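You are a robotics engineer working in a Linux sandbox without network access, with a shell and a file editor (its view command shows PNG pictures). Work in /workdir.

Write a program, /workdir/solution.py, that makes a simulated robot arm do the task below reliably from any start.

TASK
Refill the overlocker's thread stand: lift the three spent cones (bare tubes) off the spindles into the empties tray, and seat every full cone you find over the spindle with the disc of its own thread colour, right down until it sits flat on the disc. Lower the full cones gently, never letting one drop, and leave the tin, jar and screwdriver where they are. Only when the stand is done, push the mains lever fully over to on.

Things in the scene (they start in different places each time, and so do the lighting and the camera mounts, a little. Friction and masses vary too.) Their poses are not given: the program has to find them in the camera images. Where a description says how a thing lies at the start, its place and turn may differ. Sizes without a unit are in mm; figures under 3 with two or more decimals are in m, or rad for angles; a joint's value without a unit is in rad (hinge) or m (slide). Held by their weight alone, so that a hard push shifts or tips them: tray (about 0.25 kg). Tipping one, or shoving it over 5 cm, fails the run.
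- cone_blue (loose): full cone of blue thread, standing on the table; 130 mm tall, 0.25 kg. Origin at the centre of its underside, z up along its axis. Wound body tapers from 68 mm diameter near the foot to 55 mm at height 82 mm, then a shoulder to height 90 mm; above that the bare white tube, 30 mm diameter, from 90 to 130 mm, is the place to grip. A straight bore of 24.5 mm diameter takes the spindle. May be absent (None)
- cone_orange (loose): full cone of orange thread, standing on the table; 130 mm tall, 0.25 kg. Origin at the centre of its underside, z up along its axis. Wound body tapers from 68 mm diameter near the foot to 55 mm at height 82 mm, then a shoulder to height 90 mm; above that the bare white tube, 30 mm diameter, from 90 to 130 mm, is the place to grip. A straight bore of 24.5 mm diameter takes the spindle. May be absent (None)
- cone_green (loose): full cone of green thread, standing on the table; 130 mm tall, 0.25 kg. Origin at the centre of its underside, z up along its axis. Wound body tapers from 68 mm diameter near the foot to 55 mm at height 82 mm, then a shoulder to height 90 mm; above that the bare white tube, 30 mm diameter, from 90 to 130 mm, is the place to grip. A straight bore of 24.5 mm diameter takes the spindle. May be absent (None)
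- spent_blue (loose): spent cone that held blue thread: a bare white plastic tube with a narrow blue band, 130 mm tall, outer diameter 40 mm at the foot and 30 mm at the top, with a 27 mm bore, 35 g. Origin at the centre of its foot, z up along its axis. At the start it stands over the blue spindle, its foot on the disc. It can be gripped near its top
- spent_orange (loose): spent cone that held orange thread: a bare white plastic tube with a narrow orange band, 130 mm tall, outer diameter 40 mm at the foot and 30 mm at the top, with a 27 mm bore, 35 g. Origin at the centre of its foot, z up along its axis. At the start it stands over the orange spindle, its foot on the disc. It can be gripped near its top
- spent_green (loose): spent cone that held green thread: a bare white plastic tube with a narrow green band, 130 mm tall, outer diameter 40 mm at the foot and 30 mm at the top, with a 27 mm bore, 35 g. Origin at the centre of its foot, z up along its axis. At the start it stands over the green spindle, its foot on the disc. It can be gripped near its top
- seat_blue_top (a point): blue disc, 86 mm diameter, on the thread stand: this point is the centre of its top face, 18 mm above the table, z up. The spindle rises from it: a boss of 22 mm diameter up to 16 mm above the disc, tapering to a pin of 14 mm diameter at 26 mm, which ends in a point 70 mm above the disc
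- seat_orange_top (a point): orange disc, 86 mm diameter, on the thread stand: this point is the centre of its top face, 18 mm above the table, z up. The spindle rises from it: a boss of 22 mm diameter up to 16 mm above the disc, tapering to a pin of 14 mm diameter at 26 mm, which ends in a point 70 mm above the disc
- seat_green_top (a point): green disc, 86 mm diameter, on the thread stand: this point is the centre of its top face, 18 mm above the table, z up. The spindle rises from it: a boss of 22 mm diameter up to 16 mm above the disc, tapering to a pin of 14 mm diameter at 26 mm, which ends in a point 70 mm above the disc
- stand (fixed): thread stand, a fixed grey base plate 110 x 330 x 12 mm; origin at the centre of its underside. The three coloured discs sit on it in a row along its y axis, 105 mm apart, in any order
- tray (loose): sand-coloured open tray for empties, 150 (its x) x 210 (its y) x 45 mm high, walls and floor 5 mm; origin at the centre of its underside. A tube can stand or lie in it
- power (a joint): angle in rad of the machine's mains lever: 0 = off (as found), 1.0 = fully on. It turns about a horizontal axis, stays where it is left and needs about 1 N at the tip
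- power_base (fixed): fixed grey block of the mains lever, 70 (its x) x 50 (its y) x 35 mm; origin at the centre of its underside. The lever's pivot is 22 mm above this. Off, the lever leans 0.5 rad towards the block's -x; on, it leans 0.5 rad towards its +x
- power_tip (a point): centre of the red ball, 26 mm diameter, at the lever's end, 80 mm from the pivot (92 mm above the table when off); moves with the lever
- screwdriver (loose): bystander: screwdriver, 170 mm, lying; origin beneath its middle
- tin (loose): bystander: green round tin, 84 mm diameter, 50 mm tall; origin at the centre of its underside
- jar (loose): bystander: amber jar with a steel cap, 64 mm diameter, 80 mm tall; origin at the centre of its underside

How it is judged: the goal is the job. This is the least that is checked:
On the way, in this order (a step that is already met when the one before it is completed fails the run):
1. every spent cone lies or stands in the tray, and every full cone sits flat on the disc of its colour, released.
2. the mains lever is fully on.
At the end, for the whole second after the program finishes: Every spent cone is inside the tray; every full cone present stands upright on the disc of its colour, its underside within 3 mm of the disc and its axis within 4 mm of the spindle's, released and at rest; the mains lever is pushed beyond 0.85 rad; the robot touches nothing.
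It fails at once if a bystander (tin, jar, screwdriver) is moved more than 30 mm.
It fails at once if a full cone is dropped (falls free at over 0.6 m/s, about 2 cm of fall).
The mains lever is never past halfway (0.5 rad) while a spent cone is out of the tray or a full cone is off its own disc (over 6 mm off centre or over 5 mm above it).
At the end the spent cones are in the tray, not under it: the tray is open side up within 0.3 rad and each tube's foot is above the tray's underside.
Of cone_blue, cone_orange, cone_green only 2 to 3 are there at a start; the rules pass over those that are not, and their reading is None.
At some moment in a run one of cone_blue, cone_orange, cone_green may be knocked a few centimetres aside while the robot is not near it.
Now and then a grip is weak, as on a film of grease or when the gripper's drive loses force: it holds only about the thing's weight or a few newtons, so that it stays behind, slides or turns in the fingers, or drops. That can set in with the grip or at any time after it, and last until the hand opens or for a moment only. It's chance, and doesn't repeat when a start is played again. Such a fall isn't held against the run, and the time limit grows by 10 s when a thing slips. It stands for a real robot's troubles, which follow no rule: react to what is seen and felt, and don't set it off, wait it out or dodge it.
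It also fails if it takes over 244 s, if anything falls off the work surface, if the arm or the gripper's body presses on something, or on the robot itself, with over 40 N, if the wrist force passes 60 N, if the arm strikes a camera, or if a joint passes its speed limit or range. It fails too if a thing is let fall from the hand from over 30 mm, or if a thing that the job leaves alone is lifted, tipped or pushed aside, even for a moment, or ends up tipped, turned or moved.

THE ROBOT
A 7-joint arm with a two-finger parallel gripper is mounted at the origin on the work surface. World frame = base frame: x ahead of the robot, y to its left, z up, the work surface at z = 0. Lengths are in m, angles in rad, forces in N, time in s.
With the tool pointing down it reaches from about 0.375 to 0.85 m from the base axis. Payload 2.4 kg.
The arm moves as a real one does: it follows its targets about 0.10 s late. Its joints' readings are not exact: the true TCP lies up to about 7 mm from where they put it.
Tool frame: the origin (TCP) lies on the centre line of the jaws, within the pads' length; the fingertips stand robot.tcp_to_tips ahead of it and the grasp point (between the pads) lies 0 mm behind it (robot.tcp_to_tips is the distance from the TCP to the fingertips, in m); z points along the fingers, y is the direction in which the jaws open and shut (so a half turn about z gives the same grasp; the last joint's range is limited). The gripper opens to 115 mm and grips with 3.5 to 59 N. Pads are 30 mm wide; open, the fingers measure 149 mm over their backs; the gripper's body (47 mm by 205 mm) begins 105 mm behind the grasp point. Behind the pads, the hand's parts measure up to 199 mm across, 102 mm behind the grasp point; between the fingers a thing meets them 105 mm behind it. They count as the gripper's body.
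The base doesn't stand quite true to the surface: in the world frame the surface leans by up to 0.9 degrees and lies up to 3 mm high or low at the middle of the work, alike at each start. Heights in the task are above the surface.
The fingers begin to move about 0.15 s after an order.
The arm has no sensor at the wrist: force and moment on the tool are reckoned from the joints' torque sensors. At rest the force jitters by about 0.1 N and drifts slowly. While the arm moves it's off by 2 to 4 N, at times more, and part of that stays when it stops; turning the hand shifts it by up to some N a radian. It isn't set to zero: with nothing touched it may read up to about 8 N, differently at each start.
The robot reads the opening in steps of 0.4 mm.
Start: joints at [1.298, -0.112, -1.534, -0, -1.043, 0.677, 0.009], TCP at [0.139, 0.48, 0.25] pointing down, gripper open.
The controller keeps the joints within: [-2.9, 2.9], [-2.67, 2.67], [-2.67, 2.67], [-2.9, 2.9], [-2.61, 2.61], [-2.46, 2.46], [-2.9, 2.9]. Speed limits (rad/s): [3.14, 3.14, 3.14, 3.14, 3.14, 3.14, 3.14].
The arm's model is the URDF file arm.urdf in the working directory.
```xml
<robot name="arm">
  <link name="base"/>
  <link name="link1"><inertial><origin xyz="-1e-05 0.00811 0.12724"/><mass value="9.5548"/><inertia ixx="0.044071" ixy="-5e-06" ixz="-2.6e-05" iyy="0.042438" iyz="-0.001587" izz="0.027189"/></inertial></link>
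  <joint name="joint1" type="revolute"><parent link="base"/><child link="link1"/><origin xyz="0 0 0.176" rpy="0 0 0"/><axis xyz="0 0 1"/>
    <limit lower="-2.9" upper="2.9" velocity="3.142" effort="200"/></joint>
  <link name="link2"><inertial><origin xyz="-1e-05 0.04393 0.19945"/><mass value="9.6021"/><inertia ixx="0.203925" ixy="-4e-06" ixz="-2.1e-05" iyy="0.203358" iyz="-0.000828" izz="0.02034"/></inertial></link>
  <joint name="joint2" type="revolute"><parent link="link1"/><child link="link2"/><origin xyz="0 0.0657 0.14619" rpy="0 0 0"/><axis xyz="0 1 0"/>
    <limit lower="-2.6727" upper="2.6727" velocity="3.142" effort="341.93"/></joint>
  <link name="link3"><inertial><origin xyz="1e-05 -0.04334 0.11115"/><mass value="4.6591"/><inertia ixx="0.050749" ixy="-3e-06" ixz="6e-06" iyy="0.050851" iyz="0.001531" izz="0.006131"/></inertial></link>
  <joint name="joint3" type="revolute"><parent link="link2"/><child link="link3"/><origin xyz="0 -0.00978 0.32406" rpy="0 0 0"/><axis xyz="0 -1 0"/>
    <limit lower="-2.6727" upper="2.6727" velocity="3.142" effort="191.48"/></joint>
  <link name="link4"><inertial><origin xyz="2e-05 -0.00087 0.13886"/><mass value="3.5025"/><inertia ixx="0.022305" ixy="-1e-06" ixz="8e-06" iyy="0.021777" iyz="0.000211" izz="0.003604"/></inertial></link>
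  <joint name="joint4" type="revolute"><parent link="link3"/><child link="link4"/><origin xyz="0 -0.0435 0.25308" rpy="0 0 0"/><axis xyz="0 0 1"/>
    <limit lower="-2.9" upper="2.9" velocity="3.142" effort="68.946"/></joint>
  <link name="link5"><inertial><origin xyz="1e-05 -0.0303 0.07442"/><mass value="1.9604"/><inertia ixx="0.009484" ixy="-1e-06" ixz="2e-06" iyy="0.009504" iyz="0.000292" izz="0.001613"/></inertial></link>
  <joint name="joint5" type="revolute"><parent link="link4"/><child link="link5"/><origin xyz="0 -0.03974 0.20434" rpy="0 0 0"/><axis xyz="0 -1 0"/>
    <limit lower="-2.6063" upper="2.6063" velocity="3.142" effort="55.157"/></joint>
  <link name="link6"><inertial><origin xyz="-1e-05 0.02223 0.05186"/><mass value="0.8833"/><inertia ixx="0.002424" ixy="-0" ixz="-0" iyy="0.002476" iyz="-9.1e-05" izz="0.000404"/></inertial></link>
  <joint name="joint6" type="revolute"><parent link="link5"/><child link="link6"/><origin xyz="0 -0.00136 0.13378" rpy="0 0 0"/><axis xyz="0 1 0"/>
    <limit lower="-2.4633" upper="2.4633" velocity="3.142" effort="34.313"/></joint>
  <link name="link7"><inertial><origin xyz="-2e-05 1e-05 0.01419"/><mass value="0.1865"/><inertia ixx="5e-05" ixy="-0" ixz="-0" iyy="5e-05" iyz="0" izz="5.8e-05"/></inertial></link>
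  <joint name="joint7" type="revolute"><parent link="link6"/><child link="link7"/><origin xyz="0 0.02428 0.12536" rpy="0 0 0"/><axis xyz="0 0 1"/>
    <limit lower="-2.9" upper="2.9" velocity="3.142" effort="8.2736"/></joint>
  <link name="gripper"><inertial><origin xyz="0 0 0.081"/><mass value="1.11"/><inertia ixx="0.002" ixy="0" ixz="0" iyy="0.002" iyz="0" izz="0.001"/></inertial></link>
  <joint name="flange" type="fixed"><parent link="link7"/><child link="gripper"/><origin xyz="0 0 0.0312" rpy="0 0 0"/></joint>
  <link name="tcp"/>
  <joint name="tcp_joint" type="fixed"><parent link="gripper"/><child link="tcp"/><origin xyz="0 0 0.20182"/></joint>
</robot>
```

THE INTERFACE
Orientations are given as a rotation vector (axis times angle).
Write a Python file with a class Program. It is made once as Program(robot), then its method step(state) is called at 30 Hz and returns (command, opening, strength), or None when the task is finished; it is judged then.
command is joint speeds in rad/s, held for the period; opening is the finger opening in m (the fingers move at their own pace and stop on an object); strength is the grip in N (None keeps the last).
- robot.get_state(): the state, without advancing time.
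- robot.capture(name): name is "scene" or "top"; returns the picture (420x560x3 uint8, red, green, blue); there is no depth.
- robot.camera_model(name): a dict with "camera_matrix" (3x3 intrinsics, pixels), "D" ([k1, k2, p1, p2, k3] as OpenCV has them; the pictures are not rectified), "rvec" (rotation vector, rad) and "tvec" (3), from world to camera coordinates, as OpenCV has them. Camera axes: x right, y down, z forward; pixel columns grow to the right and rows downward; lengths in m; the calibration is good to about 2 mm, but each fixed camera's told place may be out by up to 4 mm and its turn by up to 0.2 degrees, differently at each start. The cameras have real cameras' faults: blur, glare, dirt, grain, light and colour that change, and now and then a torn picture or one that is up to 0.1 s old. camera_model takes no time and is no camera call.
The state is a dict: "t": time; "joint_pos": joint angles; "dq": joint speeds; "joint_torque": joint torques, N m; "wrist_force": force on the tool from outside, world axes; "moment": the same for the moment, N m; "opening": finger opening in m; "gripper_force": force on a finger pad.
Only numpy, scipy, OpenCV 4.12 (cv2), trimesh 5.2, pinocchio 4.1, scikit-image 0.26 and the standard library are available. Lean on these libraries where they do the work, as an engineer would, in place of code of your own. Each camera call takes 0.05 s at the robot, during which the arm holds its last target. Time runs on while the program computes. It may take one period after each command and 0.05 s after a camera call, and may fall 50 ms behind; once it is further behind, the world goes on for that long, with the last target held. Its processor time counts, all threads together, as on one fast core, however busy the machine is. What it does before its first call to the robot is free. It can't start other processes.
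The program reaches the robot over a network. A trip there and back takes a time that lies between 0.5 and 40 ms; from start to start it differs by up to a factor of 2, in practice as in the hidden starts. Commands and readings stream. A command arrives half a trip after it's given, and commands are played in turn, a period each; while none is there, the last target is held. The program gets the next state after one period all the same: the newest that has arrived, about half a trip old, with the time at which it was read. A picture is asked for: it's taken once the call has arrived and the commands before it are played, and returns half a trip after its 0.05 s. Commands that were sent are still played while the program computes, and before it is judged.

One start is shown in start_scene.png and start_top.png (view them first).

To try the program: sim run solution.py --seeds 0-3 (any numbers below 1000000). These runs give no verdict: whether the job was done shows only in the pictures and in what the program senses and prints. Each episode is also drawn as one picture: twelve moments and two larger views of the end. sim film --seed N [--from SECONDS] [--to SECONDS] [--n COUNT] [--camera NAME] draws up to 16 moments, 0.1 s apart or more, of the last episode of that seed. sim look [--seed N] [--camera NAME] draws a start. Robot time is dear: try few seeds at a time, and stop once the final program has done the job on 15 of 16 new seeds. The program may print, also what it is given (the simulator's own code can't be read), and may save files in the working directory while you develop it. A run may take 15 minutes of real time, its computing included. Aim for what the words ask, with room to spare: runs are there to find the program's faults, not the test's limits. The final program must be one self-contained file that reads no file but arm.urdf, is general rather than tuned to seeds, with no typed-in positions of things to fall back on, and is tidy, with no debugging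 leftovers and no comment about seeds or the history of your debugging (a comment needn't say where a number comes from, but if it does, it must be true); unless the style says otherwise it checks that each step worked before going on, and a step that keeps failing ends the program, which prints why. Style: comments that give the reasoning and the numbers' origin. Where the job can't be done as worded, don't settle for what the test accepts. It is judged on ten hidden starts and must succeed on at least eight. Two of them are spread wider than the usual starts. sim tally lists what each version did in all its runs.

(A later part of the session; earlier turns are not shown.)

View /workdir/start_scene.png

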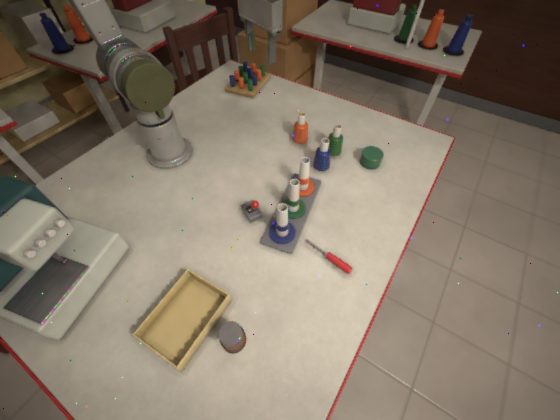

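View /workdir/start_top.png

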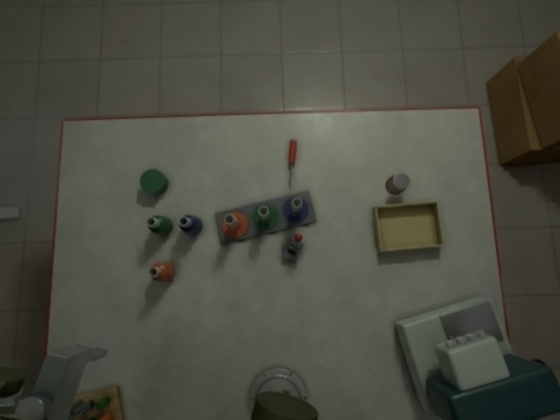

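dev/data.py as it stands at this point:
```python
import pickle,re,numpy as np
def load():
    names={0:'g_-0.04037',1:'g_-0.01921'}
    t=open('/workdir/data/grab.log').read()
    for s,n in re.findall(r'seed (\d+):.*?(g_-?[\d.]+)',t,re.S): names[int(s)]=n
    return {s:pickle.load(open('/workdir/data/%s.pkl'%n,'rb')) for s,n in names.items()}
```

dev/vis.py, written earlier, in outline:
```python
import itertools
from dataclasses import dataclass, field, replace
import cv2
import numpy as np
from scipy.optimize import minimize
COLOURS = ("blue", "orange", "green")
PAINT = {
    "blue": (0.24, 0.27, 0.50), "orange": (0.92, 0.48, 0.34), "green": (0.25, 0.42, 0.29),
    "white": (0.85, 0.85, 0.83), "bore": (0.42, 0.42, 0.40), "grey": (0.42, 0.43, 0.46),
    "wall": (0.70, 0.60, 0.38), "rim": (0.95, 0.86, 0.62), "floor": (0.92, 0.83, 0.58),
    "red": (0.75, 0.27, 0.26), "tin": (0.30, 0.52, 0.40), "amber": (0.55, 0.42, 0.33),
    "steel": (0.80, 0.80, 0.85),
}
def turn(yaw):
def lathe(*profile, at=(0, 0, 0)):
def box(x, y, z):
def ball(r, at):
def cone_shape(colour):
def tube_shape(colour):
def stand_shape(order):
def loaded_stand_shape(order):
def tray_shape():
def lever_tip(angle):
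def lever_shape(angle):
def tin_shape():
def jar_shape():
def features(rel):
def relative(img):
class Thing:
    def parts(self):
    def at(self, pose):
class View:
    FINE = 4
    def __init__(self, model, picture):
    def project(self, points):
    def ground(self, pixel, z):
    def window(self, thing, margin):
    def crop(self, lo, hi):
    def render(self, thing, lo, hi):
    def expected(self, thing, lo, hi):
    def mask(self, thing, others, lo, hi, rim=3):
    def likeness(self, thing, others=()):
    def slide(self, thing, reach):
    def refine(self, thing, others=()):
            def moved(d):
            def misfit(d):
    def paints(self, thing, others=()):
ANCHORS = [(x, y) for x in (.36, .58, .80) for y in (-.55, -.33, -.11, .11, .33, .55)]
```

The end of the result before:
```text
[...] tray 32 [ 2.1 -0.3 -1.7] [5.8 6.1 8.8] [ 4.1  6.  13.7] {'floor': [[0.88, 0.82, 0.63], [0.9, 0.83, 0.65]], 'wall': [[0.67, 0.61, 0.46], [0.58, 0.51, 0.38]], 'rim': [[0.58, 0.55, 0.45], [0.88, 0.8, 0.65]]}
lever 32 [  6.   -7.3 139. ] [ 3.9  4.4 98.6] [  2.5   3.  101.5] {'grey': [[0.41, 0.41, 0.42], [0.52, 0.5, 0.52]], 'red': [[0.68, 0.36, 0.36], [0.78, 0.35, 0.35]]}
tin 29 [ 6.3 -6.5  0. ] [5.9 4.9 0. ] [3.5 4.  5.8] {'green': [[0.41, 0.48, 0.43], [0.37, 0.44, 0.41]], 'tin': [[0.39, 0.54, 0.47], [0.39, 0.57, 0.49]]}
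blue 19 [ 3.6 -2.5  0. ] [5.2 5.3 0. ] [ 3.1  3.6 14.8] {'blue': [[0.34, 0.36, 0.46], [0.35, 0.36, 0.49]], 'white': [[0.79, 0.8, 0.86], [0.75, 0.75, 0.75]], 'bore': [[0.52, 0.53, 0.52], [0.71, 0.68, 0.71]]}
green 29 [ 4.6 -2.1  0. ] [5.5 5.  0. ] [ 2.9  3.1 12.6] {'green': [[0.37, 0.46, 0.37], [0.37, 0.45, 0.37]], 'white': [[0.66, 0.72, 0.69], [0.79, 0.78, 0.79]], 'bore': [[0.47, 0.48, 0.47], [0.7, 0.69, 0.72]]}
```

```bash
cd /workdir; python3 -c "
import cv2,numpy as np
cv2.imwrite('pics/a.png',np.vstack([cv2.imread('pics/f%d.png'%s) for s in (4,0,3)]))
import sys; sys.path.insert(0,'dev')
from data import load
from vis import *
D=load();out=pickle.load(open('data/fit.pkl','rb')) if 0 else __import__('pickle').load(open('data/fit.pkl','rb'))
rows=[]
for s in (8,12,28):
  row=[]
  for k in ('lever','blue','stand'):
   for i,n in enumerate(('top','scene')):
    v=View(D[s][n+'_m'],np.median(np.array(D[s][n]),0).astype(np.uint8));t=out[s][1][k][i]
    c=v.project([*t.pose[:2],.05]).astype(int)-20
    im=cv2.resize(np.clip(v.rel*190,0,255).astype(np.uint8)[c[1]:c[1]+40,c[0]:c[0]+40,::-1],None,fx=8,fy=8,interpolation=cv2.INTER_CUBIC)
    for p,pts in t.parts(): cv2.polylines(im,[cv2.convexHull((((v.project(pts)-c)*8+3.5)*16).astype(np.int32))],True,(0,255,255),1,cv2.LINE_AA,4)
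    row.append(im)
  rows.append(np.hstack(row))
cv2.imwrite('pics/b.png',np.vstack(rows))
"
```

View /workdir/pics/a.png

View /workdir/pics/b.png

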